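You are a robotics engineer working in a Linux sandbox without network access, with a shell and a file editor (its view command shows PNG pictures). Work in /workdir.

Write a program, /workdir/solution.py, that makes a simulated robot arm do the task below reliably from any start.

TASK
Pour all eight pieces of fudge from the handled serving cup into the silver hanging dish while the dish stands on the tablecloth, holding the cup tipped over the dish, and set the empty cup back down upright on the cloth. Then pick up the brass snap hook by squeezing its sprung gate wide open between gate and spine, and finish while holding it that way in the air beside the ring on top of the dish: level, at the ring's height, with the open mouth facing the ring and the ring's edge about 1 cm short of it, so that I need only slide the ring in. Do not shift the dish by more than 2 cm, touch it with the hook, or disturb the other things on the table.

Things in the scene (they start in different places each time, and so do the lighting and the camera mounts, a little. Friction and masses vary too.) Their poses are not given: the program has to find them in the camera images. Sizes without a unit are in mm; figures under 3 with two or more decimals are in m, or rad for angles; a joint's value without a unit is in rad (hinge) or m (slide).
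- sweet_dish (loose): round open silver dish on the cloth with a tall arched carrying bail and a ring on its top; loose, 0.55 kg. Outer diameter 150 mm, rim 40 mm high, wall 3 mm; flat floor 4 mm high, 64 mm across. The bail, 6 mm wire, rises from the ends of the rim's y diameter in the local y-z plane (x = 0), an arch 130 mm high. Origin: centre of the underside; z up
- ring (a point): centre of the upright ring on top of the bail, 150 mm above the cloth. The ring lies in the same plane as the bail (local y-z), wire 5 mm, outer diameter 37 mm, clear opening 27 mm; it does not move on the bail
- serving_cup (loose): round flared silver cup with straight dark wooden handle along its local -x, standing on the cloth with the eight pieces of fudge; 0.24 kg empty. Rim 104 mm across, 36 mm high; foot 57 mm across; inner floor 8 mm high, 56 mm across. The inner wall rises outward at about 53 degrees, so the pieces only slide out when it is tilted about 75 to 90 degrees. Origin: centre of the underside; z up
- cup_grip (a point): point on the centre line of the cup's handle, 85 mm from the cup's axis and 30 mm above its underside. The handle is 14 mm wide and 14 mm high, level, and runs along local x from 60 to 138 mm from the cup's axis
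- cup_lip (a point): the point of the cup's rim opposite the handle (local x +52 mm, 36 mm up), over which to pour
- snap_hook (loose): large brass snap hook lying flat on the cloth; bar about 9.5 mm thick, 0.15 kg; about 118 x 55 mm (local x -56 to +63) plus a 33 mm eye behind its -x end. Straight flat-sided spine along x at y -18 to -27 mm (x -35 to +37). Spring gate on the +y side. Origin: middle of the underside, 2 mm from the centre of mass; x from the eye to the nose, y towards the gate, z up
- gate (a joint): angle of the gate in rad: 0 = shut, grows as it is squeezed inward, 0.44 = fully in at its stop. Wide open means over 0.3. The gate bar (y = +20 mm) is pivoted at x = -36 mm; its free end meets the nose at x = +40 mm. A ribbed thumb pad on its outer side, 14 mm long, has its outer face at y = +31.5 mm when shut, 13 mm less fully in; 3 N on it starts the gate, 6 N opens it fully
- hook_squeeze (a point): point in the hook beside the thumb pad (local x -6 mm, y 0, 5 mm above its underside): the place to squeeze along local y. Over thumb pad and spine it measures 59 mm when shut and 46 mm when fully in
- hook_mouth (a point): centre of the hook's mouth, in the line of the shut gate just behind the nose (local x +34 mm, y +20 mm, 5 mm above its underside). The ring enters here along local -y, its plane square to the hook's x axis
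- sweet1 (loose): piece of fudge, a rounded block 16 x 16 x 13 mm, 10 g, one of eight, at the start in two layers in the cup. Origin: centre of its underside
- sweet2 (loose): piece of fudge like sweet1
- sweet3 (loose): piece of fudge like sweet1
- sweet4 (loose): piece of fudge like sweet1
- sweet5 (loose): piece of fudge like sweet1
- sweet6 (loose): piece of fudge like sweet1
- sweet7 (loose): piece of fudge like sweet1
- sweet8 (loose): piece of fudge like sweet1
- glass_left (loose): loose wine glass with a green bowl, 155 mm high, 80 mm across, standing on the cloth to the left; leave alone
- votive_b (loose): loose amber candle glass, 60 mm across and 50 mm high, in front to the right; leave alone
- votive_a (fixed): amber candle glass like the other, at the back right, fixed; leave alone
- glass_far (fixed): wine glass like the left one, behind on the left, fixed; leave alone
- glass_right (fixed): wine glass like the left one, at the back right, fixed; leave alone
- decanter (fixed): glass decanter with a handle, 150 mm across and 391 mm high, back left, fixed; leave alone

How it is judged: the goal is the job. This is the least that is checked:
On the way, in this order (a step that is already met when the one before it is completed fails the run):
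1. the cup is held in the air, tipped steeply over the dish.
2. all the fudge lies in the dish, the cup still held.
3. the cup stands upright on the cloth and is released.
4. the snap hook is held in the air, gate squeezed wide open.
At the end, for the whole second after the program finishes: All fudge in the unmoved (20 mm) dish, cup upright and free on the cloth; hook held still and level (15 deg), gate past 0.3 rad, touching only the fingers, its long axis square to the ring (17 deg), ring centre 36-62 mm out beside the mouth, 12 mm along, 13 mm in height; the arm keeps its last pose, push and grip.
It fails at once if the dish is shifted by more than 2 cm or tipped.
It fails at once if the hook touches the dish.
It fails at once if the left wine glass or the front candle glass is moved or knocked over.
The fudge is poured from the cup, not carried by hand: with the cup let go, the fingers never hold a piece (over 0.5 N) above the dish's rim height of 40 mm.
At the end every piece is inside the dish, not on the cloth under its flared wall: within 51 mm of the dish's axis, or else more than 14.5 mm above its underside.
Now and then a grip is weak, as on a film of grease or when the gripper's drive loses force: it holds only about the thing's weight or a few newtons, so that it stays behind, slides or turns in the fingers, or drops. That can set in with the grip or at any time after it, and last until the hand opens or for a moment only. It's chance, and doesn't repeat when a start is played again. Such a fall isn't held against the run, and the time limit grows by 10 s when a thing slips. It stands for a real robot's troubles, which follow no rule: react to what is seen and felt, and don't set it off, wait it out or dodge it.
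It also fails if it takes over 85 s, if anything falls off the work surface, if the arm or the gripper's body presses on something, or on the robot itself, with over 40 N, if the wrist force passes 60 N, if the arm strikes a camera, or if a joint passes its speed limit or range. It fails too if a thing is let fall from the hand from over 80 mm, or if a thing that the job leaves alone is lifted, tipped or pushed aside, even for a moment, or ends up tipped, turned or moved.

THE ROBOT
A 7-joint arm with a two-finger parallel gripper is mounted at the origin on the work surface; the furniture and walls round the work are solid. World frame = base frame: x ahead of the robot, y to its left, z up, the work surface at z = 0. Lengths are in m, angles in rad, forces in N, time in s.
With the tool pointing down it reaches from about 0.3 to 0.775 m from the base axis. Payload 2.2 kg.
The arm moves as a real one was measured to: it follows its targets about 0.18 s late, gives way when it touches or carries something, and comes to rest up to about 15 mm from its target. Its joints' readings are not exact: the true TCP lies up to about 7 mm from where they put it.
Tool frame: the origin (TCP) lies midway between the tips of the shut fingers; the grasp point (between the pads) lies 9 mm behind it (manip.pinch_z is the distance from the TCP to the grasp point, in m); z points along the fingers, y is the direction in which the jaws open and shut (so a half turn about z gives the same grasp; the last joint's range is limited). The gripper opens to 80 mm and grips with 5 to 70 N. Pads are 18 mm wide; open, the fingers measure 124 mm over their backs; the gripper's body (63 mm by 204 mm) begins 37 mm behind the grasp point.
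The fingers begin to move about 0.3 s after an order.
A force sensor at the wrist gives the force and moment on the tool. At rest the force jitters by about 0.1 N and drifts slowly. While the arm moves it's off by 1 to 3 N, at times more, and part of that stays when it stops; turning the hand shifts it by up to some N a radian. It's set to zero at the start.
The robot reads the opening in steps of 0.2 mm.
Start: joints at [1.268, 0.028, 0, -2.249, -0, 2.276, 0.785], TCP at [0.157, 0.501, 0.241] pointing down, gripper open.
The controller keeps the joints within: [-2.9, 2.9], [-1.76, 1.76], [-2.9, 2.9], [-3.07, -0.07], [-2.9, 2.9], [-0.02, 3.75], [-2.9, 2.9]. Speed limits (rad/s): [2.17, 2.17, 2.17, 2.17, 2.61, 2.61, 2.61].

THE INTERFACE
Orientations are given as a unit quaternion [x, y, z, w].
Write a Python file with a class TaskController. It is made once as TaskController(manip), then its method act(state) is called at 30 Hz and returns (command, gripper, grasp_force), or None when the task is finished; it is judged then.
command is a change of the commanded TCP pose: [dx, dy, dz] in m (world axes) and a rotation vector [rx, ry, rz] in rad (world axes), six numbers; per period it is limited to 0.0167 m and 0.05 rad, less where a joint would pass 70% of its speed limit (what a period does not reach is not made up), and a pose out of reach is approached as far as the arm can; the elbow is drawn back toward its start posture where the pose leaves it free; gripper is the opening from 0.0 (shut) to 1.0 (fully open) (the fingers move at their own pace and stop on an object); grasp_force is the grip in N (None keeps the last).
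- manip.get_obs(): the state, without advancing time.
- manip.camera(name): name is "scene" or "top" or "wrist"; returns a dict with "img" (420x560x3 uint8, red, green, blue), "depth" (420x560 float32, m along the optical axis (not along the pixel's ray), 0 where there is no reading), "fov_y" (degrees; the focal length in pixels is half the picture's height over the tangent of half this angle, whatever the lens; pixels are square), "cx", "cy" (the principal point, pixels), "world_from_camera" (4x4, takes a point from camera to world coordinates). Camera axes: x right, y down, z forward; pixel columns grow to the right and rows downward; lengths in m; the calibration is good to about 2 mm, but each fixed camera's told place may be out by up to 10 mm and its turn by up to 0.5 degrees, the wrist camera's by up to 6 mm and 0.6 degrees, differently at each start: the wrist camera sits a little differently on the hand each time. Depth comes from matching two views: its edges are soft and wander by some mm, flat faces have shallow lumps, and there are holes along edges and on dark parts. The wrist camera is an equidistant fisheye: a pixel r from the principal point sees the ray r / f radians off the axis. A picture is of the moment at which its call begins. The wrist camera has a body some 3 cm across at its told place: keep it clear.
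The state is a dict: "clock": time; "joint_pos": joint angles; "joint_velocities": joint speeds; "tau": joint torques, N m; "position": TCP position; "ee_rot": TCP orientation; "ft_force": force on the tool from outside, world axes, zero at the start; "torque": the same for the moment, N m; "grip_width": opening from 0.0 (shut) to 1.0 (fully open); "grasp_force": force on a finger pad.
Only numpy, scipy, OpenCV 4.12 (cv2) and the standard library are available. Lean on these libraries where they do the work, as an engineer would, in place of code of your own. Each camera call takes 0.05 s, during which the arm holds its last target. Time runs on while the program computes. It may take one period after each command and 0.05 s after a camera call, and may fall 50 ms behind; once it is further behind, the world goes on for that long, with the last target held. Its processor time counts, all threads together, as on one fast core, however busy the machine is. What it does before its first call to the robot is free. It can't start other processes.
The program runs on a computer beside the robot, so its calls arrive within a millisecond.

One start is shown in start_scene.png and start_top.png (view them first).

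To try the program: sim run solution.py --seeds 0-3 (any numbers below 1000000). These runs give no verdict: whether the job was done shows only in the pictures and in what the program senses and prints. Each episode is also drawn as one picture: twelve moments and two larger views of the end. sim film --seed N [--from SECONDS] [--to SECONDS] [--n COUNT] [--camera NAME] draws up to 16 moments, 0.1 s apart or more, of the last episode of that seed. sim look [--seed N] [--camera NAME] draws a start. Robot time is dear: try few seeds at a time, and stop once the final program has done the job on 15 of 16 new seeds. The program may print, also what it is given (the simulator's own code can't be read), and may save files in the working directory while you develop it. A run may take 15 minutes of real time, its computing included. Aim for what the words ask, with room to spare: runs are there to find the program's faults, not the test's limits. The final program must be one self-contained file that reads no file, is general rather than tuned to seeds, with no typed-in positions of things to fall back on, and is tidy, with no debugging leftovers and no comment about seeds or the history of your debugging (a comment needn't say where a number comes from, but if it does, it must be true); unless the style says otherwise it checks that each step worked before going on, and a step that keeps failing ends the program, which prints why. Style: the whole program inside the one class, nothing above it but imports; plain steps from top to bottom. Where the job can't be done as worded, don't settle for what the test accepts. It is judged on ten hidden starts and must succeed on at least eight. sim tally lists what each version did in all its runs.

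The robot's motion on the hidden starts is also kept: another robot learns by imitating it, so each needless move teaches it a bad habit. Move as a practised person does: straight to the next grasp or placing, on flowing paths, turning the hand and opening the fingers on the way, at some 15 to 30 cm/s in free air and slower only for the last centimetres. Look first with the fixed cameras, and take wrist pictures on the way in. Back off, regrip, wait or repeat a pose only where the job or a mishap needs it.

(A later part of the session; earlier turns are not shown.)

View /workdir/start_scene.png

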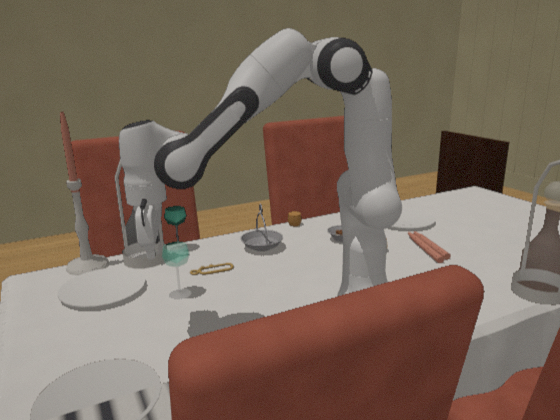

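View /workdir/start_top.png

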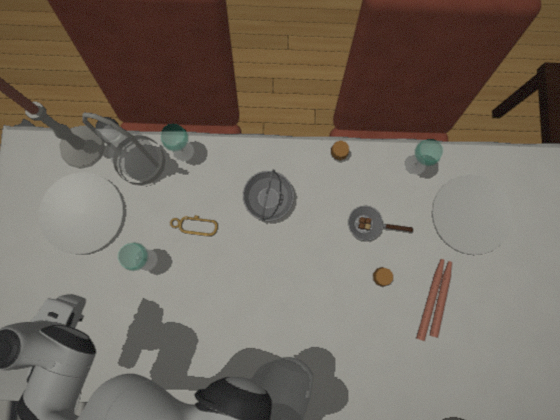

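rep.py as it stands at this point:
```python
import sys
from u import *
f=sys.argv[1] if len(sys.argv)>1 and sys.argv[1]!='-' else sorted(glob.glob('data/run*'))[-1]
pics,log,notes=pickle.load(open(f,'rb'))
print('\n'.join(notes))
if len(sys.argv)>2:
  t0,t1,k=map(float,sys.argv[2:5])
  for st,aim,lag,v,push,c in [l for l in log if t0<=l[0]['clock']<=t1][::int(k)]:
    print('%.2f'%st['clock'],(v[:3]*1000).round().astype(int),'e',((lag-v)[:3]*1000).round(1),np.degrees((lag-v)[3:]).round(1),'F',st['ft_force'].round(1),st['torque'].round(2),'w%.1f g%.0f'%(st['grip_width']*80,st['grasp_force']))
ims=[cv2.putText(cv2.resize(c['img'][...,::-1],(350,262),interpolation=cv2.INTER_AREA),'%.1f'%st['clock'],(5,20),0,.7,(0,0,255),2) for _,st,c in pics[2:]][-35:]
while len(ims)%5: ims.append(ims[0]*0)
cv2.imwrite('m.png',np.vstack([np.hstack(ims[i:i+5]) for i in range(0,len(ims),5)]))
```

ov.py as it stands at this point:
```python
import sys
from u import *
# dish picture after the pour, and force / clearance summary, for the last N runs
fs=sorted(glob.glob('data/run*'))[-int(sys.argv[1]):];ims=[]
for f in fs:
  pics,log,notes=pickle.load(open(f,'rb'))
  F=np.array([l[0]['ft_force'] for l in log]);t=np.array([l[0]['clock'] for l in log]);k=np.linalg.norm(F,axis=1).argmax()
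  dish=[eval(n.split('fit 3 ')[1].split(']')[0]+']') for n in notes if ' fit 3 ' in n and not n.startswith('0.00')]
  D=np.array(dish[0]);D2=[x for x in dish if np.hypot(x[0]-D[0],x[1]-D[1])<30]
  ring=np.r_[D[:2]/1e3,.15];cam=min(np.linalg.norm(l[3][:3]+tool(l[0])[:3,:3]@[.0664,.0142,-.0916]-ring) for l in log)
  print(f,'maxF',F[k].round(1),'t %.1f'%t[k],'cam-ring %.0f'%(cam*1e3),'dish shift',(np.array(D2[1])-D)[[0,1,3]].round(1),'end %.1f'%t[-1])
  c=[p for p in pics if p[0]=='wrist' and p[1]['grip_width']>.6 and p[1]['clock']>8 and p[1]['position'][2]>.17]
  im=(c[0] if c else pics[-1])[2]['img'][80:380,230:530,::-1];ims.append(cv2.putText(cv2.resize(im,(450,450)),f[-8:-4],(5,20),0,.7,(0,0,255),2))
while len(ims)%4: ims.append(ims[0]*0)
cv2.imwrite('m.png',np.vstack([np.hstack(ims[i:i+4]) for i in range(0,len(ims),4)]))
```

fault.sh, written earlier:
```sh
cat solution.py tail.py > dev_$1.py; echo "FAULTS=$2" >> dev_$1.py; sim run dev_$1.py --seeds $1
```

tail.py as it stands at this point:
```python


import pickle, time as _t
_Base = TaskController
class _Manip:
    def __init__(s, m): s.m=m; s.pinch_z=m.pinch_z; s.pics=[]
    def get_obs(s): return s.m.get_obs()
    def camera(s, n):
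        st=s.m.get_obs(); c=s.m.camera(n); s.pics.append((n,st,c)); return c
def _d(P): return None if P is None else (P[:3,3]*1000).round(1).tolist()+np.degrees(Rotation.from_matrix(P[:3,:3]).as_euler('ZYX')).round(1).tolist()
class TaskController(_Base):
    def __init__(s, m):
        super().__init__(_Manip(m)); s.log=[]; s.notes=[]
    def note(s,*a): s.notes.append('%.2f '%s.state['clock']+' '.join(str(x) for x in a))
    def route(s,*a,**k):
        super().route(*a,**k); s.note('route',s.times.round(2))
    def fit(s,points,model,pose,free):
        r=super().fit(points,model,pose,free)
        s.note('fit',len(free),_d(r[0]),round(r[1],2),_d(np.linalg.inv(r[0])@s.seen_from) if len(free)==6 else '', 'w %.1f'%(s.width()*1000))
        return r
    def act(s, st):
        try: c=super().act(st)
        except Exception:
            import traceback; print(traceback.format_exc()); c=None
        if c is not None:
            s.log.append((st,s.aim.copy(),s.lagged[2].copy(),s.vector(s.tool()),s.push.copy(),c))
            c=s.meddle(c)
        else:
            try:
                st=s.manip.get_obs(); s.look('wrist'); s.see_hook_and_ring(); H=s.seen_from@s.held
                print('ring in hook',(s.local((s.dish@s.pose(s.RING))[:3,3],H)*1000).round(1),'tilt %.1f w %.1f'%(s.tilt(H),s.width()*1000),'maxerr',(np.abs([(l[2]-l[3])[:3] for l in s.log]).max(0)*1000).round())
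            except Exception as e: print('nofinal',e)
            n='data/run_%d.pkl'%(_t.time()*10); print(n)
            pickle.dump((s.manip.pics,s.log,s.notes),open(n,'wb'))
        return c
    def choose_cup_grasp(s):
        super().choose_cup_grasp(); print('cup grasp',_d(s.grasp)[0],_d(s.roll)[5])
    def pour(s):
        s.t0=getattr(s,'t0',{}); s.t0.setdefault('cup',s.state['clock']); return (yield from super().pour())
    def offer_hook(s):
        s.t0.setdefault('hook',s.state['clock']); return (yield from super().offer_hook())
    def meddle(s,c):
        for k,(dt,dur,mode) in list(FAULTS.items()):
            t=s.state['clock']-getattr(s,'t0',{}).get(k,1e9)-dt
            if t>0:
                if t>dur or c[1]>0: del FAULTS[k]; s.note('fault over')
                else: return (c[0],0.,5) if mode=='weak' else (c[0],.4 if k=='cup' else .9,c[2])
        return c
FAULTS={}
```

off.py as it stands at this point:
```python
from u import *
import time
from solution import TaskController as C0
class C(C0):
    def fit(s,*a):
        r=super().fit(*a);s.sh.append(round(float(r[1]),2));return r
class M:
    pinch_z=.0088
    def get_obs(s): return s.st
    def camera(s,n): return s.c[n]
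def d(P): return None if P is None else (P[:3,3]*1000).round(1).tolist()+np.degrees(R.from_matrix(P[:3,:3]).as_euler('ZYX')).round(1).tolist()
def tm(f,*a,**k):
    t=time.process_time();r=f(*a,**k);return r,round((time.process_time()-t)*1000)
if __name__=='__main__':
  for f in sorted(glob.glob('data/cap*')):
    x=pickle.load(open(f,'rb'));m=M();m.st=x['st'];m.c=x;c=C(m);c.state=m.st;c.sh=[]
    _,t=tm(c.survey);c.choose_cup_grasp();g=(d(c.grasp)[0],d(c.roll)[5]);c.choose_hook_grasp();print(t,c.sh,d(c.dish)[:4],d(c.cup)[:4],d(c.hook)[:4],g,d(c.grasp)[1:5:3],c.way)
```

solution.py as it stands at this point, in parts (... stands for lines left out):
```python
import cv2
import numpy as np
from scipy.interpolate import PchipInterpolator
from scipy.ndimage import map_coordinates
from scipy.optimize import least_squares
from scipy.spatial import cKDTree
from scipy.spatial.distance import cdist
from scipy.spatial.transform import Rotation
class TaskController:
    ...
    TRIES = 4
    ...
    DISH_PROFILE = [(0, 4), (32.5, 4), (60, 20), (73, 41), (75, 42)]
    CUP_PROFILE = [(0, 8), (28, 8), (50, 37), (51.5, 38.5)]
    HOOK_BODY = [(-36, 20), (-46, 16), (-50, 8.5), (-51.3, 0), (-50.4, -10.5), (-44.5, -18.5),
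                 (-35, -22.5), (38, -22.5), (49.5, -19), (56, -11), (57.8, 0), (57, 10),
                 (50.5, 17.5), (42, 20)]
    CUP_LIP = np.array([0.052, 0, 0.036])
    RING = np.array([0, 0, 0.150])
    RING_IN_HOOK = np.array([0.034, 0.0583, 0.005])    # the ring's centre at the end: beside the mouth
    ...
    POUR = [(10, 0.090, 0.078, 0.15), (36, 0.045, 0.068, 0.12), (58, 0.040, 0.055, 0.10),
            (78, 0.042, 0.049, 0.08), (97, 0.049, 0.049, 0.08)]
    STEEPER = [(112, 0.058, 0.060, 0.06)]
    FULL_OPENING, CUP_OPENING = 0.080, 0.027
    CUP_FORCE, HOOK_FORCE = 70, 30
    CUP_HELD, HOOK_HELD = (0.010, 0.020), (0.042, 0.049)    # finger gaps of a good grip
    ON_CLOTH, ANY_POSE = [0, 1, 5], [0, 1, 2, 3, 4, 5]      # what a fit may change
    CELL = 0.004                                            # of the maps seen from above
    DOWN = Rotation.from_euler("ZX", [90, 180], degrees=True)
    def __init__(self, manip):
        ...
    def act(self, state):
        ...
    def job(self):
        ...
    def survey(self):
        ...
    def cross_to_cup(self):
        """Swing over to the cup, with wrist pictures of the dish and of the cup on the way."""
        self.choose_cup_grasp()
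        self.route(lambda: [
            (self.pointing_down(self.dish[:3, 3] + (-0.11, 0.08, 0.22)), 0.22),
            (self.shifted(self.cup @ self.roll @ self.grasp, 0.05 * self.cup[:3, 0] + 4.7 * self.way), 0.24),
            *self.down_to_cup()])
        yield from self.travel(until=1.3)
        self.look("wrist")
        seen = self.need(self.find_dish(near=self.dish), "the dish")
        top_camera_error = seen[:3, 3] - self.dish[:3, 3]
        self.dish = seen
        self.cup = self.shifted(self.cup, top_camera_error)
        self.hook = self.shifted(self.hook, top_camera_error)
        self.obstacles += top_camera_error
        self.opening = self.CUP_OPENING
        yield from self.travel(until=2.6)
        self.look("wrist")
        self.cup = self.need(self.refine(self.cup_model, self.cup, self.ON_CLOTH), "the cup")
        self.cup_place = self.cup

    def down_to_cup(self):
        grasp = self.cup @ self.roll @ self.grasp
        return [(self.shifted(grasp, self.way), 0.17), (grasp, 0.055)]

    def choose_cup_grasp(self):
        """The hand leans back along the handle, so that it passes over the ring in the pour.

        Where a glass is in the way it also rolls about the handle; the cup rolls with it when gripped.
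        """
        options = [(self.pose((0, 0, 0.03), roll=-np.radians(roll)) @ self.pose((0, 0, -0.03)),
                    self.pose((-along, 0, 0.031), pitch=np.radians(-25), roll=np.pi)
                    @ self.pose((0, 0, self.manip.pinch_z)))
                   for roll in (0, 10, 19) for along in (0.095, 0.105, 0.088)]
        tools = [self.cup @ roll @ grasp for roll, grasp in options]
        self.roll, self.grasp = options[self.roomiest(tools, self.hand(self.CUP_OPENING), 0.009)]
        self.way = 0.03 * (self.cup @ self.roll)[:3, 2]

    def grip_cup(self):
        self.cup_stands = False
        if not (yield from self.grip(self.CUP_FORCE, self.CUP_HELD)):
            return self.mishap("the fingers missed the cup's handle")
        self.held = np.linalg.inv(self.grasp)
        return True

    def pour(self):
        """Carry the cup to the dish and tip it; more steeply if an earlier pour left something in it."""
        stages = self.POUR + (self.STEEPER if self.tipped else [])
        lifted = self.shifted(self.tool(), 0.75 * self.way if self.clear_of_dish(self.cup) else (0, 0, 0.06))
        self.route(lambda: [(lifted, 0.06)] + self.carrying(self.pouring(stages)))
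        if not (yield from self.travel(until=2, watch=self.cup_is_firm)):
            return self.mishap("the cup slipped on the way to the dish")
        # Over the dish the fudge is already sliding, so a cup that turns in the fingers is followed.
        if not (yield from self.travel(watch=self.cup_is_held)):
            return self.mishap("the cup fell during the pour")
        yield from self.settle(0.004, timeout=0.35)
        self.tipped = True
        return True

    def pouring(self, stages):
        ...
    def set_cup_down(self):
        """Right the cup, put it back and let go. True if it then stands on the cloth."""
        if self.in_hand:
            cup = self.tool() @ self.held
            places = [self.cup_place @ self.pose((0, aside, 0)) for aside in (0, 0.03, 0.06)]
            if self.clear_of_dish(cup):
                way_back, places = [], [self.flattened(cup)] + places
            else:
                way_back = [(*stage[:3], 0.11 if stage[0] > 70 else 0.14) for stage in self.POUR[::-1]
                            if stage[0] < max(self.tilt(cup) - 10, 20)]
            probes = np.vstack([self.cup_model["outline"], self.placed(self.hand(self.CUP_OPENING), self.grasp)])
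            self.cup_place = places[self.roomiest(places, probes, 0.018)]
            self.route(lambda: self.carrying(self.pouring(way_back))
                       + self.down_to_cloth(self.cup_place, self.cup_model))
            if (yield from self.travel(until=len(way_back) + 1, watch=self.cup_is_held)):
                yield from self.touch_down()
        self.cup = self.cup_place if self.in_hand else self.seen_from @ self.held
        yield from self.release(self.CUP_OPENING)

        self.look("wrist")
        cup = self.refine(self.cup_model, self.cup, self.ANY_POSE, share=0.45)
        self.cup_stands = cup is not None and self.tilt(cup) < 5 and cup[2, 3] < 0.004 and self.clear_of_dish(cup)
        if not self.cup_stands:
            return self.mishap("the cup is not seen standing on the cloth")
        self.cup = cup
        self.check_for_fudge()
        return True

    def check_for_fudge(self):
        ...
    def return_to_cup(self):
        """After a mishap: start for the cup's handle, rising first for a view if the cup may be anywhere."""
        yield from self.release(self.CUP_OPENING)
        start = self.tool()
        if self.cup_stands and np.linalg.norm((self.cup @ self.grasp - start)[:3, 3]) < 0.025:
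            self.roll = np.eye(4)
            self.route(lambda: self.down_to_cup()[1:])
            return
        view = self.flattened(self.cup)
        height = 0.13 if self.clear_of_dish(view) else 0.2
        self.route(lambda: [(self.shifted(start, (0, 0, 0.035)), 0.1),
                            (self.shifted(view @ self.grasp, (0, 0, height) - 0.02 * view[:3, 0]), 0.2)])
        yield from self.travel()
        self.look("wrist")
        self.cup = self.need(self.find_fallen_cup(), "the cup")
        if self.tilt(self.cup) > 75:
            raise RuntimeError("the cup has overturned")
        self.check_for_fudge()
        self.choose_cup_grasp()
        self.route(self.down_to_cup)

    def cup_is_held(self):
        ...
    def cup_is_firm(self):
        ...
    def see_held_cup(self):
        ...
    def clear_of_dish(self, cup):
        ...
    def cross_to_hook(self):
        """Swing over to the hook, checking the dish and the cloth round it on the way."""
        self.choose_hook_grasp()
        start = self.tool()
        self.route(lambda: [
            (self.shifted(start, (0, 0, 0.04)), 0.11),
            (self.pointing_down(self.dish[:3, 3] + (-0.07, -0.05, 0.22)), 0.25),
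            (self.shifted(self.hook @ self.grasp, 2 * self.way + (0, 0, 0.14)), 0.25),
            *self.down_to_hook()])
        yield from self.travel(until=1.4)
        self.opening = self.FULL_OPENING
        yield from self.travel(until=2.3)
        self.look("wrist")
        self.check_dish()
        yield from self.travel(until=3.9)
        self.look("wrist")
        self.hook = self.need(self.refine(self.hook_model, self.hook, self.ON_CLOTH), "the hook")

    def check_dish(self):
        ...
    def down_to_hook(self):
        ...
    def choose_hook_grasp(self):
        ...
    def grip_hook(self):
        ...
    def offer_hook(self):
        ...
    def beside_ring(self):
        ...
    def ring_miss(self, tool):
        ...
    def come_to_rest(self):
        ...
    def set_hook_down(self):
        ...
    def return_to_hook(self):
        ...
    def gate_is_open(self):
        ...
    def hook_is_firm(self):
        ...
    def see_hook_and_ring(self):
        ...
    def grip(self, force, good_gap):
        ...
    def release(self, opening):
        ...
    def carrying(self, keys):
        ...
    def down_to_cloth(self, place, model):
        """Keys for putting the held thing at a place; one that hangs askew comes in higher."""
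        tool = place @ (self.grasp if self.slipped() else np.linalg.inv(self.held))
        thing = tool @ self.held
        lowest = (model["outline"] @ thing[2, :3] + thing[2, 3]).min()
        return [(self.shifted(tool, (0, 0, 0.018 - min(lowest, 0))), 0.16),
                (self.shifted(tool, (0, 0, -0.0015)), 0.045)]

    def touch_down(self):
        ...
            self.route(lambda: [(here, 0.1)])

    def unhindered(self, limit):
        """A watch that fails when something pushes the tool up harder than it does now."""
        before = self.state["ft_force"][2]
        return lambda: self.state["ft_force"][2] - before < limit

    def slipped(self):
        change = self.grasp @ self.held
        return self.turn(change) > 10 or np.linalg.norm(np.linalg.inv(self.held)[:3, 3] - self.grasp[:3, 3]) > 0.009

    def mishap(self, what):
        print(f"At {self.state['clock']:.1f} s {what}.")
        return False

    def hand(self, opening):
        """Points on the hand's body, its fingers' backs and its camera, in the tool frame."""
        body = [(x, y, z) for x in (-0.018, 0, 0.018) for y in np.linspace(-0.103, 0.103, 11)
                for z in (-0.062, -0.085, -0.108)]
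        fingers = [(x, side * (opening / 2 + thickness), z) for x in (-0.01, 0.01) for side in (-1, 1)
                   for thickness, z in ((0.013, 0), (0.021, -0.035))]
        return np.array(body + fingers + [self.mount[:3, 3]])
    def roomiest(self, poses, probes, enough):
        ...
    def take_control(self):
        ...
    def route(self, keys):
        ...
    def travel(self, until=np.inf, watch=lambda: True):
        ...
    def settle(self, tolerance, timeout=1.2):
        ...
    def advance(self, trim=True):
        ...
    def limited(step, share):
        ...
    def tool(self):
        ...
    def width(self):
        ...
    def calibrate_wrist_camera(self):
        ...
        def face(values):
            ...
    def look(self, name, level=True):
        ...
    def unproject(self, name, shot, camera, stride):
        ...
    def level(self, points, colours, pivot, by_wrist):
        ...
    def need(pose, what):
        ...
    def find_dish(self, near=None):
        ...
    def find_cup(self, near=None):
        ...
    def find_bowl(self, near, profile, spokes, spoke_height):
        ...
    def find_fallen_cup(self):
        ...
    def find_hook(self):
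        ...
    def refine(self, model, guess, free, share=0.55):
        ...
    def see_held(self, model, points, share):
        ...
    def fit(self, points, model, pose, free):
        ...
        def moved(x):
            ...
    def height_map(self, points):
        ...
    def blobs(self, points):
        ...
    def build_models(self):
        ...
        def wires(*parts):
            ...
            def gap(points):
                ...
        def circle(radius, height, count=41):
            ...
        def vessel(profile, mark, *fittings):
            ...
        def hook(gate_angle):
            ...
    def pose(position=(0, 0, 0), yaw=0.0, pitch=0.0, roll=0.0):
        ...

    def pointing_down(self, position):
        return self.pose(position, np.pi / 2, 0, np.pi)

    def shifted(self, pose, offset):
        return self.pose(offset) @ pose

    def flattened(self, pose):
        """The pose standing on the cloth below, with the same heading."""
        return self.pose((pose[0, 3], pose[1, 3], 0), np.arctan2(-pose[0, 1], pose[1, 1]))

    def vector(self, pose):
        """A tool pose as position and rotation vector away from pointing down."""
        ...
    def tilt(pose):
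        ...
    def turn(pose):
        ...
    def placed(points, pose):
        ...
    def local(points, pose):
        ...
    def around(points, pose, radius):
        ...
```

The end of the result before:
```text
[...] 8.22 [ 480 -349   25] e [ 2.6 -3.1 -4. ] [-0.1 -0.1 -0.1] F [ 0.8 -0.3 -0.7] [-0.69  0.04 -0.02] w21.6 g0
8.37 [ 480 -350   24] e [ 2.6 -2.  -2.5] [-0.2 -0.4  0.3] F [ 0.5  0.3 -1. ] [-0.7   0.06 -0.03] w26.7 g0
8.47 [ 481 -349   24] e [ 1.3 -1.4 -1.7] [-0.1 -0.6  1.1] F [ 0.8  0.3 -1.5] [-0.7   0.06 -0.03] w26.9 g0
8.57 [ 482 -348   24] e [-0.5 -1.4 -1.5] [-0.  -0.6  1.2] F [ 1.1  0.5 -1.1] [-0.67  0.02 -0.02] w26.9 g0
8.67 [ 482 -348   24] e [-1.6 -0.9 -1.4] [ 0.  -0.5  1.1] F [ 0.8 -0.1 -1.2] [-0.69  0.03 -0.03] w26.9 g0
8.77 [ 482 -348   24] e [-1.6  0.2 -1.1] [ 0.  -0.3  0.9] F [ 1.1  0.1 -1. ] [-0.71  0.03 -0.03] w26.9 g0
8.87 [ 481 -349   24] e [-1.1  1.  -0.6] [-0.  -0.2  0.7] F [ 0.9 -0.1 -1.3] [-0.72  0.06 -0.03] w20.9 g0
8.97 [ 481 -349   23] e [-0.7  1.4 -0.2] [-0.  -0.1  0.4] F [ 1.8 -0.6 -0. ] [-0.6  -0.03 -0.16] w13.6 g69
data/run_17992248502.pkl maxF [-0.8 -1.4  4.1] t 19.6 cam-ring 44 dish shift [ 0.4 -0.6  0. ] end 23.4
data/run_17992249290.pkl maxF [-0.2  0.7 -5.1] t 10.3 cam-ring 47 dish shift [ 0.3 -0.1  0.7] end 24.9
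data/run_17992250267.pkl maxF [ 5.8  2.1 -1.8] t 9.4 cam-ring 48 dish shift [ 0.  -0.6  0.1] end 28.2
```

```bash
cd /workdir; python3 rep.py - 8.8 10.6 1 | grep " e \[" | cut -c1-140; python3 rep.py data/run_17992248502.pkl | sed -n 7,12p;  python3 rep.py data/run_17992249290.pkl | sed -n 7,14p
```

```text
8.80 [ 482 -349   24] e [-1.4  0.5 -1. ] [ 0.  -0.3  0.8] F [ 0.7  0.2 -1.4] [-0.71  0.07 -0.02] w25.9 g0
8.83 [ 482 -349   24] e [-1.3  0.8 -0.8] [ 0.  -0.2  0.7] F [ 0.9  0.  -1. ] [-0.71  0.05 -0.01] w23.5 g0
8.87 [ 481 -349   24] e [-1.1  1.  -0.6] [-0.  -0.2  0.7] F [ 0.9 -0.1 -1.3] [-0.72  0.06 -0.03] w20.9 g0
8.90 [ 481 -349   24] e [-1.   1.2 -0.5] [-0.  -0.1  0.6] F [ 0.9  0.1 -1.2] [-0.7   0.05 -0.02] w17.7 g0
8.93 [ 481 -349   23] e [-0.9  1.3 -0.3] [-0.  -0.1  0.5] F [ 0.8  0.4 -1.6] [-0.69  0.07 -0.  ] w14.5 g0
8.97 [ 481 -349   23] e [-0.7  1.4 -0.2] [-0.  -0.1  0.4] F [ 1.8 -0.6 -0. ] [-0.6  -0.03 -0.16] w13.6 g69
9.00 [ 481 -349   23] e [-0.9  1.3 -0.2] [-0.1 -0.   0.4] F [ 0.9  0.2 -0.6] [-0.6   0.09 -0.06] w13.6 g69
9.03 [ 481 -349   23] e [-1.   1.3 -0.3] [-0.1 -0.   0.3] F [ 1.  -0.1 -0.6] [-0.68  0.11 -0.04] w13.6 g69
9.07 [ 481 -349   23] e [-1.1  1.3 -0.3] [-0.1 -0.   0.3] F [ 1.   0.  -0.5] [-0.67  0.12 -0.04] w13.6 g69
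9.10 [ 481 -349   24] e [-1.1  1.2 -0.3] [-0.1 -0.   0.2] F [ 1.2  0.2 -0.6] [-0.67  0.1  -0.05] w13.6 g69
9.13 [ 481 -349   24] e [-1.2  1.2 -0.1] [-0.1 -0.   0.2] F [-0.7  0.1 -0.4] [-0.65  0.6   0.42] w13.3 g70
9.17 [ 481 -349   24] e [-1.3  1.3  0.3] [-0.  -0.   0.1] F [ 1.   0.3 -1.1] [-0.69  0.12 -0.02] w13.8 g22
9.20 [ 481 -349   24] e [-1.5  1.3  0.9] [-0.  -0.   0.1] F [ 1.2  0.6 -1.3] [-0.64  0.1  -0.04] w13.8 g8
9.23 [ 481 -349   24] e [-1.9  1.2  1.6] [-0. -0.  0.] F [ 1.3  0.4 -1.3] [-0.7   0.04 -0.08] w14.1 g5
9.27 [ 481 -349   24] e [-2.7  1.1  2.6] [-0.1  0.  -0.1] F [ 1.3  0.7 -1.3] [-0.64  0.06 -0.06] w14.1 g5
9.30 [ 481 -349   24] e [-4.   1.1  3.8] [-0.1  0.1 -0.2] F [ 2.1  1.2 -1.5] [-0.65 -0.01 -0.09] w14.1 g5
9.33 [ 481 -350   24] e [-5.8  1.3  5.2] [-0.1  0.1 -0.5] F [ 2.3  0.9 -1.8] [-0.65 -0.05 -0.13] w14.1 g5
9.37 [ 480 -351   24] e [-7.4  1.6  6.5] [-0.2  0.2 -0.8] F [ 3.2  1.3 -2.4] [-0.64 -0.13 -0.17] w14.1 g5
9.40 [ 478 -352   25] e [-8.3  2.1  7.5] [-0.2  0.3 -1. ] F [ 5.8  2.1 -1.8] [-0.39 -0.87 -0.94] w13.6 g70
9.43 [ 475 -353   26] e [-8.2  2.9  8. ] [-0.2  0.3 -1.2] F [ 2.7  1.1 -4.4] [-1.07 -0.1  -0.14] w13.3 g70
9.47 [ 471 -354   27] e [-7.2  3.9  8.1] [-0.2  0.4 -1.2] F [ 1.9  0.3 -4. ] [-1.23  0.05 -0.04] w13.3 g70
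9.50 [ 467 -355   28] e [-5.5  4.9  7.7] [-0.2  0.5 -1.2] F [ 1.2 -0.  -3.5] [-1.19  0.09 -0.01] w13.3 g70
9.53 [ 463 -357   30] e [-3.6  5.8  6.9] [-0.2  0.5 -1.2] F [ 0.2  0.2 -3.5] [-1.21  0.16  0.02] w13.3 g70
9.57 [ 460 -357   31] e [-1.8  6.4  5.7] [-0.2  0.5 -1.1] F [ 0.1 -0.6 -3.8] [-1.22  0.18  0.04] w13.3 g70
9.60 [ 457 -358   32] e [-0.2  6.7  4.4] [-0.2  0.5 -1.1] F [-0.4 -0.2 -4.1] [-1.22  0.22  0.04] w13.3 g70
9.63 [ 455 -358   32] e [1.  6.7 3.1] [-0.2  0.5 -1. ] F [-0.4  0.1 -2.8] [-1.19  0.21  0.05] w13.3 g70
9.67 [ 453 -358   32] e [1.8 6.3 2. ] [-0.1  0.5 -0.9] F [-0.2 -0.1 -3. ] [-1.18  0.2   0.04] w13.3 g70
9.70 [ 452 -357   32] e [2.2 5.6 1.2] [-0.1  0.5 -0.8] F [ 0.4 -0.  -2.4] [-1.16  0.14  0.01] w13.3 g70
9.73 [ 452 -356   31] e [2.4 4.6 0.7] [-0.1  0.4 -0.7] F [ 0.9 -0.3 -2.8] [-1.16  0.11 -0.  ] w13.3 g70
9.77 [ 451 -355   30] e [2.5 3.4 0.3] [-0.1  0.4 -0.6] F [ 0.4 -0.7 -3.9] [-1.2   0.1  -0.02] w13.3 g70
9.80 [ 451 -354   29] e [2.6 2.2 0. ] [-0.1  0.3 -0.6] F [ 0.5  0.5 -4. ] [-1.16  0.1  -0.01] w13.3 g70
9.83 [ 451 -353   27] e [ 2.8  0.9 -0.2] [-0.1  0.3 -0.5] F [ 0.9  0.4 -4.1] [-1.15  0.1  -0.01] w13.3 g70
9.87 [ 450 -352   26] e [ 3.  -0.1 -0.4] [-0.1  0.3 -0.4] F [ 0.6  0.4 -3.3] [-0.91  0.1  -0.01] w13.3 g70
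9.90 [ 450 -351   26] e [ 3.  -0.9 -0.8] [-0.1  0.2 -0.3] F [ 0.6 -0.5 -1.9] [-0.81  0.08 -0.01] w13.3 g70
9.93 [ 450 -350   26] e [ 2.9 -1.5 -1.4] [-0.1  0.2 -0.3] F [ 0.2 -0.7 -1.6] [-0.76  0.11  0.03] w13.3 g70
9.97 [ 450 -350   26] e [ 2.7 -1.7 -2. ] [-0.1  0.2 -0.2] F [ 0.1 -0.7 -1.3] [-0.78  0.12  0.06] w13.3 g70
10.00 [ 451 -350   26] e [ 2.6 -1.9 -2.6] [-0.1  0.2 -0.2] F [ 0.1 -0.8 -1.2] [-0.78  0.09  0.04] w13.3 g70
10.03 [ 451 -350   26] e [ 2.5 -1.9 -2.9] [-0.1  0.1 -0.2] F [ 0.4 -0.5 -1.3] [-0.75  0.12  0.06] w13.3 g70
10.07 [ 451 -350   26] e [ 2.5 -2.  -3.2] [-0.1  0.1 -0.2] F [ 0.1 -0.5 -1.1] [-0.75  0.13  0.07] w13.3 g70
10.10 [ 451 -350   26] e [ 2.4 -2.  -3.5] [-0.1  0.1 -0.1] F [ 0.  -0.5 -0.9] [-0.72  0.13  0.07] w13.3 g70
10.13 [ 451 -350   26] e [ 2.4 -2.  -3.6] [-0.1  0.1 -0.1] F [ 0.1 -0.4 -0.6] [-0.7   0.14  0.09] w13.3 g70
10.17 [ 451 -350   26] e [ 2.4 -2.  -3.7] [-0.1  0.  -0.1] F [ 0.1 -0.5 -0.7] [-0.68  0.13  0.09] w13.3 g70
10.20 [ 451 -350   26] e [ 2.4 -2.  -3.8] [-0.   0.  -0.1] F [ 0.3 -0.5 -0.6] [-0.67  0.13  0.09] w13.3 g70
10.23 [ 451 -350   26] e [ 2.3 -2.  -3.9] [-0.   0.  -0.1] F [ 0.1 -0.6 -0.7] [-0.66  0.12  0.08] w13.3 g70
10.27 [ 451 -350   26] e [ 2.2 -2.1 -3.9] [ 0.  -0.  -0.1] F [ 0.1 -0.5 -0.4] [-0.66  0.13  0.09] w13.3 g70
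10.30 [ 451 -350   26] e [ 2.1 -2.2 -4. ] [ 0.  -0.  -0.1] F [ 0.3 -0.4 -0.6] [-0.64  0.12  0.08] w13.3 g70
10.33 [ 451 -350   26] e [ 2.1 -2.2 -4. ] [ 0.  -0.  -0.1] F [ 0.3 -0.5 -0.6] [-0.64  0.12  0.08] w13.3 g70
10.37 [ 451 -349   26] e [ 2.  -2.3 -4. ] [ 0.  -0.  -0.1] F [ 0.2 -0.6 -0.4] [-0.63  0.11  0.08] w13.3 g70
10.40 [ 451 -349   26] e [ 1.9 -2.3 -4. ] [ 0.1 -0.  -0.1] F [ 0.2 -0.5 -0.3] [-0.62  0.1   0.08] w13.3 g70
10.43 [ 451 -349   26] e [ 1.8 -2.4 -4. ] [ 0.1 -0.1 -0.1] F [ 0.8 -0.1 -0.9] [-0.74  0.05 -0.02] w14.5 g0
10.47 [ 451 -349   26] e [ 1.7 -2.5 -4.1] [ 0.1 -0.1 -0.1] F [ 0.6  0.2 -1. ] [-0.67  0.06 -0.02] w16.7 g0
10.50 [ 452 -349   26] e [ 1.4 -2.7 -4.1] [ 0.1 -0.1 -0.1] F [ 0.7 -0.  -1. ] [-0.67  0.06 -0.02] w19.6 g0
10.53 [ 452 -349   26] e [ 0.9 -3.1 -4.3] [ 0.1 -0.1 -0.1] F [ 0.5  0.  -1.1] [-0.68  0.06 -0.01] w22.6 g0
4.68 fit 3 [537.7, -287.0, 0.0, 89.2, 0.0, 0.0] 0.94  w 26.9
6.17 route [0.   0.37 1.34 2.03 2.61 3.27 3.89]
6.60 fit 6 [545.7, -290.1, 16.7, 91.1, -3.1, -21.8] 0.66 [-93.0, 0.8, 20.3, -1.6, -21.3, -177.4] w 13.3
7.05 fit 6 [552.0, -259.0, 43.7, 87.9, -2.3, -15.4] 0.66 [-92.8, 0.5, 20.2, -1.3, -21.3, -177.9] w 13.3
7.50 fit 6 [577.1, -181.0, 48.1, 80.9, 6.0, -2.0] 0.66 [-92.8, 0.1, 20.2, -0.9, -21.3, -178.1] w 13.6
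7.95 fit 6 [587.0, -145.0, 58.3, 80.2, 18.7, 0.6] 0.66 [-92.9, 0.1, 20.3, -0.9, -21.1, -178.1] w 13.6
4.65 fit 3 [546.4, -247.8, 0.0, 90.4, 0.0, 0.0] 0.97  w 26.9
6.17 route [0.   0.38 1.24 1.9  2.48 3.14 3.76]
6.60 fit 6 [550.1, -252.9, 3.9, 89.1, 1.2, -2.7] 0.91 [-85.3, -2.4, 23.2, 8.9, -25.0, 161.8] w 15.3
6.60 route [0.   0.35 0.98]
8.28 fit 6 [477.0, -243.5, 0.6, 95.2, -0.3, -1.0] 0.91 [-86.6, 0.0, 24.9, -5.3, -25.0, -178.6] w 24.2
8.28 route [0.   0.23]
9.10 route [0.   0.39 1.32 1.99 2.57 3.23 3.85]
9.53 fit 6 [476.3, -247.7, 2.5, 94.8, 0.7, -1.2] 0.91 [-84.6, -0.4, 23.6, 0.2, -25.7, -179.9] w 13.3
```

```bash
cd /workdir; python3 - <<'E'
exec(open('ed.py').read())
between("    def down_to_cup(self):","    def grip_cup",'''    def down_to_cup(self):
        return [(self.backed_off(self.cup @ self.grasp, 0.03), 0.17), (self.cup @ self.grasp, 0.055)]

    def choose_cup_grasp(self):
        """The hand leans back, to pass over the ring in the pour, and sideways if a glass is in the way."""
        grasps = [self.pose((-along, 0, 0.031), roll=np.radians(-sideways))
                  @ self.pose(pitch=np.radians(-25), roll=np.pi) @ self.pose((0, 0, self.manip.pinch_z))
                  for sideways in (0, 10, 19) for along in (0.095, 0.105, 0.088)]
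        self.grasp = grasps[self.roomiest([self.cup @ grasp for grasp in grasps], self.hand(self.CUP_OPENING), 0.009)]

''')
rep("(self.shifted(self.cup @ self.roll @ self.grasp, 0.05 * self.cup[:3, 0] + 4.7 * self.way), 0.24),","(self.shifted(self.backed_off(self.cup @ self.grasp, 0.14), 0.05 * self.cup[:3, 0]), 0.24),")
rep("self.shifted(self.tool(), 0.75 * self.way if self.clear_of_dish(self.cup) else (0, 0, 0.06))","self.backed_off(self.tool(), 0.022 if self.clear_of_dish(self.cup) else 0.06)")
rep("self.placed(self.hand(self.CUP_OPENING), self.grasp)])","self.placed(self.hand(self.CUP_OPENING), self.setting_grasp())])")
between("        start = self.tool()\n        if self.cup_stands","        view = self.flattened","""        start = self.tool()
        if self.cup_stands:
            self.choose_cup_grasp()
            change = np.linalg.inv(start) @ self.cup @ self.grasp
            if np.linalg.norm(change[:3, 3]) < 0.02 and self.turn(change) < 15:
                self.route(lambda: self.down_to_cup()[1:])
                return
""")
rep("(self.shifted(start, (0, 0, 0.035)), 0.1)","(self.backed_off(start, 0.035), 0.1)")
rep("(self.shifted(start, (0, 0, 0.04)), 0.11)","(self.backed_off(start, 0.04), 0.11)")
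rep("tool = place @ (self.grasp if self.slipped() else np.linalg.inv(self.held))","tool = place @ self.setting_grasp()")
between("    def slipped(self):","    def mishap",'''    def slipped(self):
        """Whether the held thing has slid, or its long axis has turned, since it was gripped."""
        slide = np.linalg.norm(np.linalg.inv(self.held)[:3, 3] - self.grasp[:3, 3])
        return slide > 0.009 or (self.grasp @ self.held)[0, 0] < np.cos(np.radians(10))

    def setting_grasp(self):
        """The tool's pose on the held thing when that is set down; the cloth rights one that slipped."""
        return self.grasp if self.slipped() else np.linalg.inv(self.held)

''')
rep("""    def flattened(""",'''    def backed_off(self, tool, distance):
        """The tool pose raised in the plane of the finger pads."""
        up = (0, 0, 1) - tool[2, 1] * tool[:3, 1]
        return self.shifted(tool, distance * up / np.linalg.norm(up))

    def flattened(''')
save()
s=open('tail.py').read()
s=s.replace("_d(s.grasp)[0],_d(s.roll)[5]","_d(s.grasp)")
open('tail.py','w').write(s)
E
sed -i 's/g=(d(c.grasp)\[0\],d(c.roll)\[5\])/g=d(c.grasp)[0]/' off.py;  cat solution.py tail.py > dev.py; for s in 47 146; do sim run dev.py --seeds $s | grep -v "drawn\|printed"; done; python3 ov.py 2; bash fault.sh 8 "{'cup':(2.9,0.25,'weak'),'hook':(0.8,0.5,'open')}" | grep -v "drawn\|printed"; python3 rep.py | cut -c1-150
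```

View /workdir/m.png

```text
seed 47: ran (23.97 s, 0.07 s of it while the program computed)
  peaks (forces smoothed over 0.04 s; joint_speed as a share of its limit): {'wrist_N': 3.94, 'joint_speed': 0.69}
    cup grasp [-84.3, -2.6, 23.5, 8.6, -23.6, 159.2]
    ring in hook [34.3 58.5  4.9] tilt 0.3 w 45.6 maxerr [16. 16. 13.]
    data/run_17992251542.pkl
1 run
seed 146: ran (22.88 s, 0.07 s of it while the program computed)
  peaks (forces smoothed over 0.04 s; joint_speed as a share of its limit): {'wrist_N': 4.26, 'joint_speed': 0.63}
    cup grasp [-91.3, -2.6, 23.5, 8.6, -23.6, 159.2]
    ring in hook [36.6 57.6  7. ] tilt 0.4 w 45.6 maxerr [14. 12. 12.]
    data/run_17992252222.pkl
1 run
data/run_17992251542.pkl maxF [ 1.   0.1 -4.7] t 6.5 cam-ring 37 dish shift [ 0.1 -0.3  0.3] end 22.5
data/run_17992252222.pkl maxF [ 1.2 -1.  -5.6] t 6.6 cam-ring 50 dish shift [ 0.1 -0.4 -0.4] end 21.4
seed 8: ran (31.17 s, 0.06 s of it while the program computed)
  peaks (forces smoothed over 0.04 s; joint_speed as a share of its limit): {'wrist_N': 7.67, 'joint_speed': 0.55}
    cup grasp [-91.3, -0.0, 23.0, 0.0, -25.0, 180.0]
    At 20.7 s the hook slipped on the way to the ring.
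    ring in hook [34.8 57.5  5.1] tilt 0.2 w 45.6 maxerr [18. 12. 15.]
    data/run_17992253094.pkl
1 run
0.00 fit 3 [560.7, 51.7, 0.0, 100.6, 0.0, 0.0] 0.39  w 80.0
0.00 fit 3 [534.0, -263.2, 0.0, 69.6, 0.0, 0.0] 1.0  w 80.0
0.00 fit 3 [462.8, 280.0, 0.0, 76.3, 0.0, 0.0] 0.8  w 80.0
0.00 fit 3 [460.3, 262.3, 0.0, -104.1, 0.0, 0.0] 1.0  w 80.0
0.00 route [0.   2.15 3.99 4.7  5.25]
2.89 fit 3 [566.9, 55.3, 0.0, 99.6, 0.0, 0.0] 0.99  w 80.0
4.61 fit 3 [537.5, -264.8, 0.0, 67.1, 0.0, 0.0] 0.97  w 26.9
6.16 route [0.   0.37 1.66 2.36 2.94 3.6  4.22]
6.59 fit 6 [539.2, -267.1, 4.9, 67.2, 0.9, 0.4] 0.77 [-92.1, -0.3, 22.8, 0.6, -25.6, 179.3] w 13.3
7.04 fit 6 [548.7, -242.6, 33.1, 71.2, 0.9, -0.7] 0.77 [-92.1, -0.6, 22.8, 0.6, -25.5, 179.9] w 13.3
7.49 fit 6 [563.2, -161.4, 43.3, 82.6, 3.9, 0.2] 0.77 [-92.2, -0.2, 22.9, 0.5, -25.5, 179.9] w 13.3
7.94 fit 6 [575.6, -96.7, 50.2, 91.1, 9.3, 0.5] 0.77 [-92.1, 0.0, 22.8, 0.4, -25.5, 179.5] w 13.3
8.39 fit 6 [580.2, -63.6, 61.8, 93.9, 23.6, 0.1] 0.77 [-92.2, -0.3, 22.7, 0.5, -25.6, 179.8] w 13.3
8.84 fit 6 [582.4, -46.9, 71.7, 95.6, 41.7, -0.6] 0.77 [-92.3, -0.1, 22.6, 0.4, -25.4, 179.9] w 13.3
9.29 fit 6 [584.1, -56.1, 75.7, 97.6, 68.7, -0.9] 0.94 [-91.9, -0.1, 23.6, 0.3, -35.9, -179.5] w 13.8
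9.38 fault over
9.74 fit 6 [587.7, -41.7, 89.7, 99.1, 74.9, -0.0] 0.94 [-91.7, 0.4, 23.7, -0.0, -36.5, -179.7] w 13.3
10.19 fit 6 [581.4, -24.1, 100.8, 103.7, 87.7, 4.1] 0.71 [-91.7, -0.0, 23.7, 0.4, -36.3, -179.9] w 13.3
10.44 route [0.   0.45 0.83 1.24 1.83 3.01 3.98]
10.64 fit 6 [587.8, -21.7, 102.7, -76.5, 83.4, -175.8] 0.94 [-91.7, -0.5, 23.6, 0.6, -36.3, -180.0] w 13.3
11.09 fit 6 [597.8, -36.8, 90.6, 98.6, 77.6, 0.5] 0.94 [-91.7, 0.1, 23.6, 0.3, -36.5, 180.0] w 13.3
11.54 fit 6 [579.1, -41.0, 78.9, 97.9, 52.6, 0.9] 0.94 [-91.7, -0.0, 23.9, 0.1, -36.6, -179.6] w 13.3
11.99 fit 6 [572.9, -56.4, 65.5, 94.4, 30.1, -0.0] 0.94 [-91.5, 0.6, 23.7, -0.2, -36.9, -179.5] w 13.3
12.44 fit 6 [576.0, -97.1, 50.0, 91.3, 13.0, 0.4] 0.94 [-91.4, 0.1, 23.8, 0.4, -37.0, 179.9] w 13.3
12.89 fit 6 [565.4, -169.1, 44.6, 82.5, 11.6, 0.2] 0.94 [-91.5, 0.0, 23.8, 0.4, -37.0, -180.0] w 13.3
13.34 fit 6 [541.3, -249.6, 31.5, 70.8, 11.8, -0.6] 0.94 [-91.5, -0.1, 23.9, 0.4, -37.0, -179.7] w 13.3
14.19 route [0.   0.17]
14.62 fit 6 [537.9, -264.4, 0.5, 66.4, -0.1, 0.2] 0.94 [-87.0, 0.1, 42.0, -0.0, -26.0, 179.6] w 22.6
14.62 route [0.   0.36 1.86 2.77 3.19 3.68 4.06]
16.77 fit 3 [567.2, 55.2, 0.0, 99.3, 0.0, 0.0] 0.96  w 80.0
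17.79 fit 3 [465.0, 267.6, 0.0, -103.9, 0.0, 0.0] 1.0  w 80.0
19.54 route [0.   0.29 0.61 1.28 1.97]
20.07 fit 6 [476.9, 259.7, 15.4, -100.9, 0.5, 0.4] 0.76 [-6.4, -4.2, 1.2, 176.2, 0.3, 179.9] w 45.8
20.62 fit 6 [474.9, 185.0, 110.8, -92.2, -0.1, 0.2] 0.76 [-6.5, -4.2, 1.2, 176.0, 0.2, -179.9] w 45.8
20.74 route [0.   0.4  1.17 1.6 ]
20.84 fault over
22.71 route [0.   0.32 1.17]
23.91 fit 3 [465.4, 125.4, 0.0, -91.4, 0.0, 0.0] 1.0  w 80.0
23.91 fit 3 [464.3, 141.9, 0.0, 88.9, 0.0, 0.0] 0.8  w 80.0
23.91 route [0.   0.84 1.31 1.68]
24.76 fit 3 [465.3, 125.4, 0.0, -91.0, 0.0, 0.0] 1.0  w 80.0
26.38 route [0.   0.27 1.07 1.32 2.01]
26.91 fit 6 [465.8, 129.9, 16.8, -88.5, -0.3, 0.7] 0.84 [-4.1, -3.9, 2.6, 177.7, 11.6, 180.0] w 45.6
27.46 fit 6 [440.7, 127.4, 134.0, -88.4, -0.1, 0.6] 0.84 [-4.1, -4.3, 2.7, 177.3, 11.7, -180.0] w 45.6
27.91 fit 3 [568.4, 57.9, 0.0, 99.7, 0.0, 0.0] 0.52  w 45.6
27.91 fit 6 [477.6, 129.3, 147.4, -81.5, 0.7, 0.3] 0.84 [-4.1, -4.1, 2.7, 177.5, 11.7, 179.8] w 45.6
29.73 fit 3 [568.3, 57.4, 0.0, 99.8, 0.0, 0.0] 0.73  w 45.6
29.73 fit 6 [505.2, 81.5, 145.1, -80.0, 0.1, -0.0] 0.84 [-4.1, -4.2, 2.7, 177.5, 11.7, 179.9] w 45.6
29.73 fit 3 [568.1, 57.3, 0.0, 100.2, 0.0, 0.0] 0.76  w 45.6
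29.73 fit 6 [505.3, 81.5, 145.0, -79.9, 0.2, 0.0] 0.84 [-4.2, -4.2, 2.8, 177.4, 11.7, 179.9] w 45.6
```

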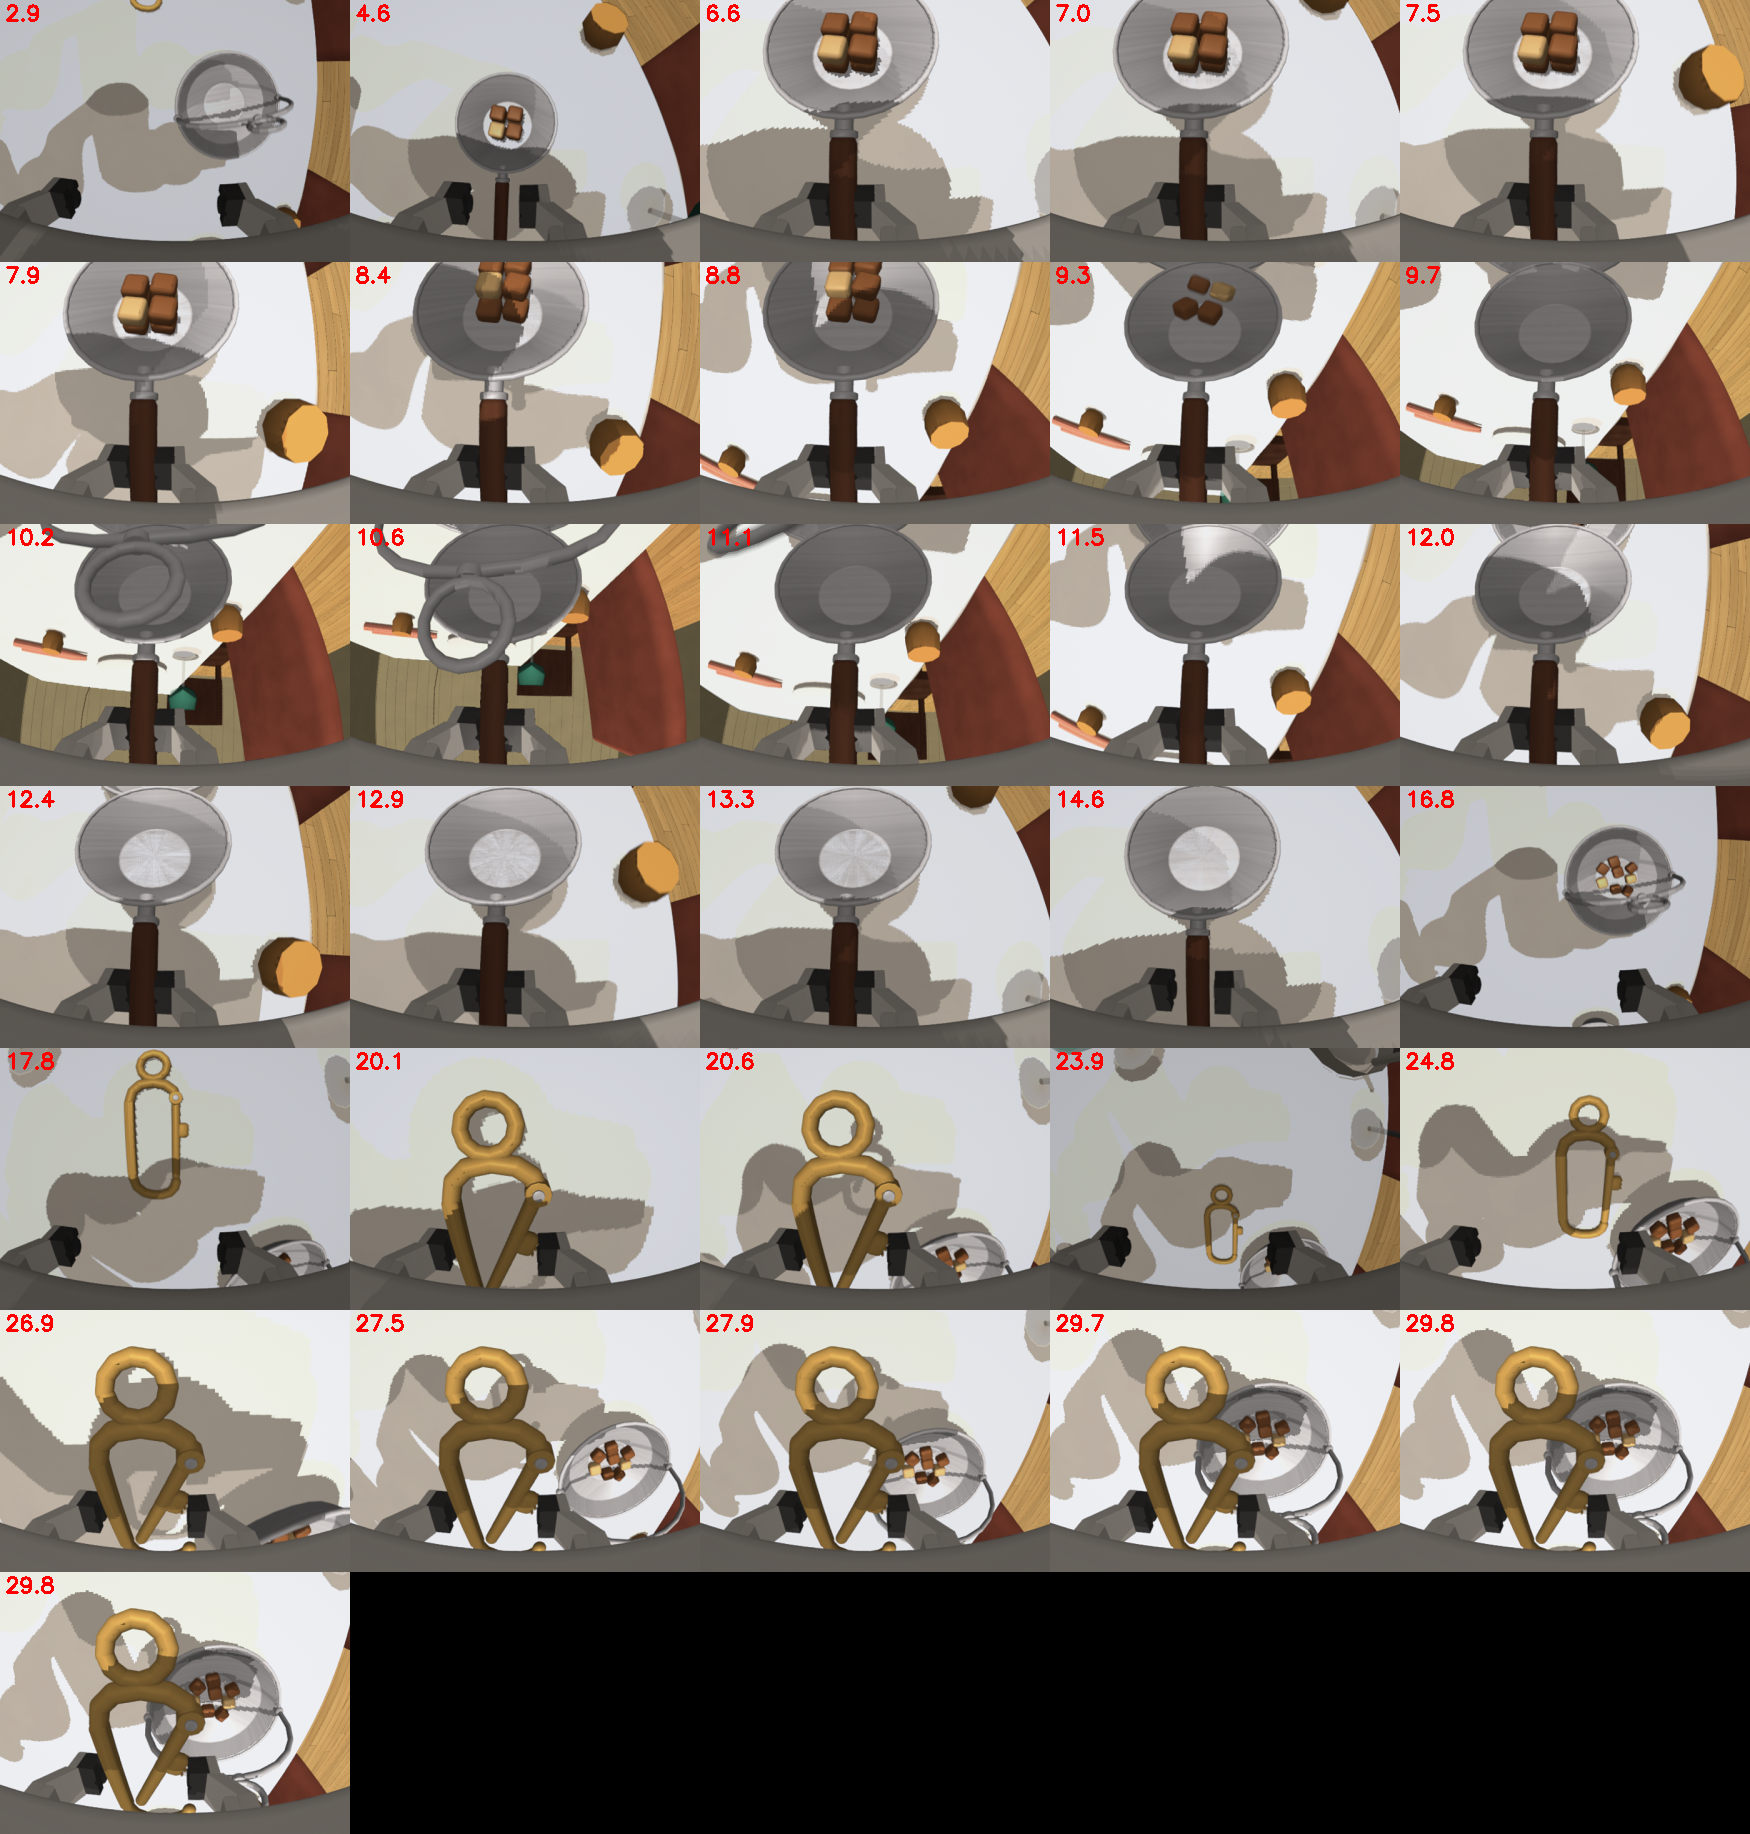

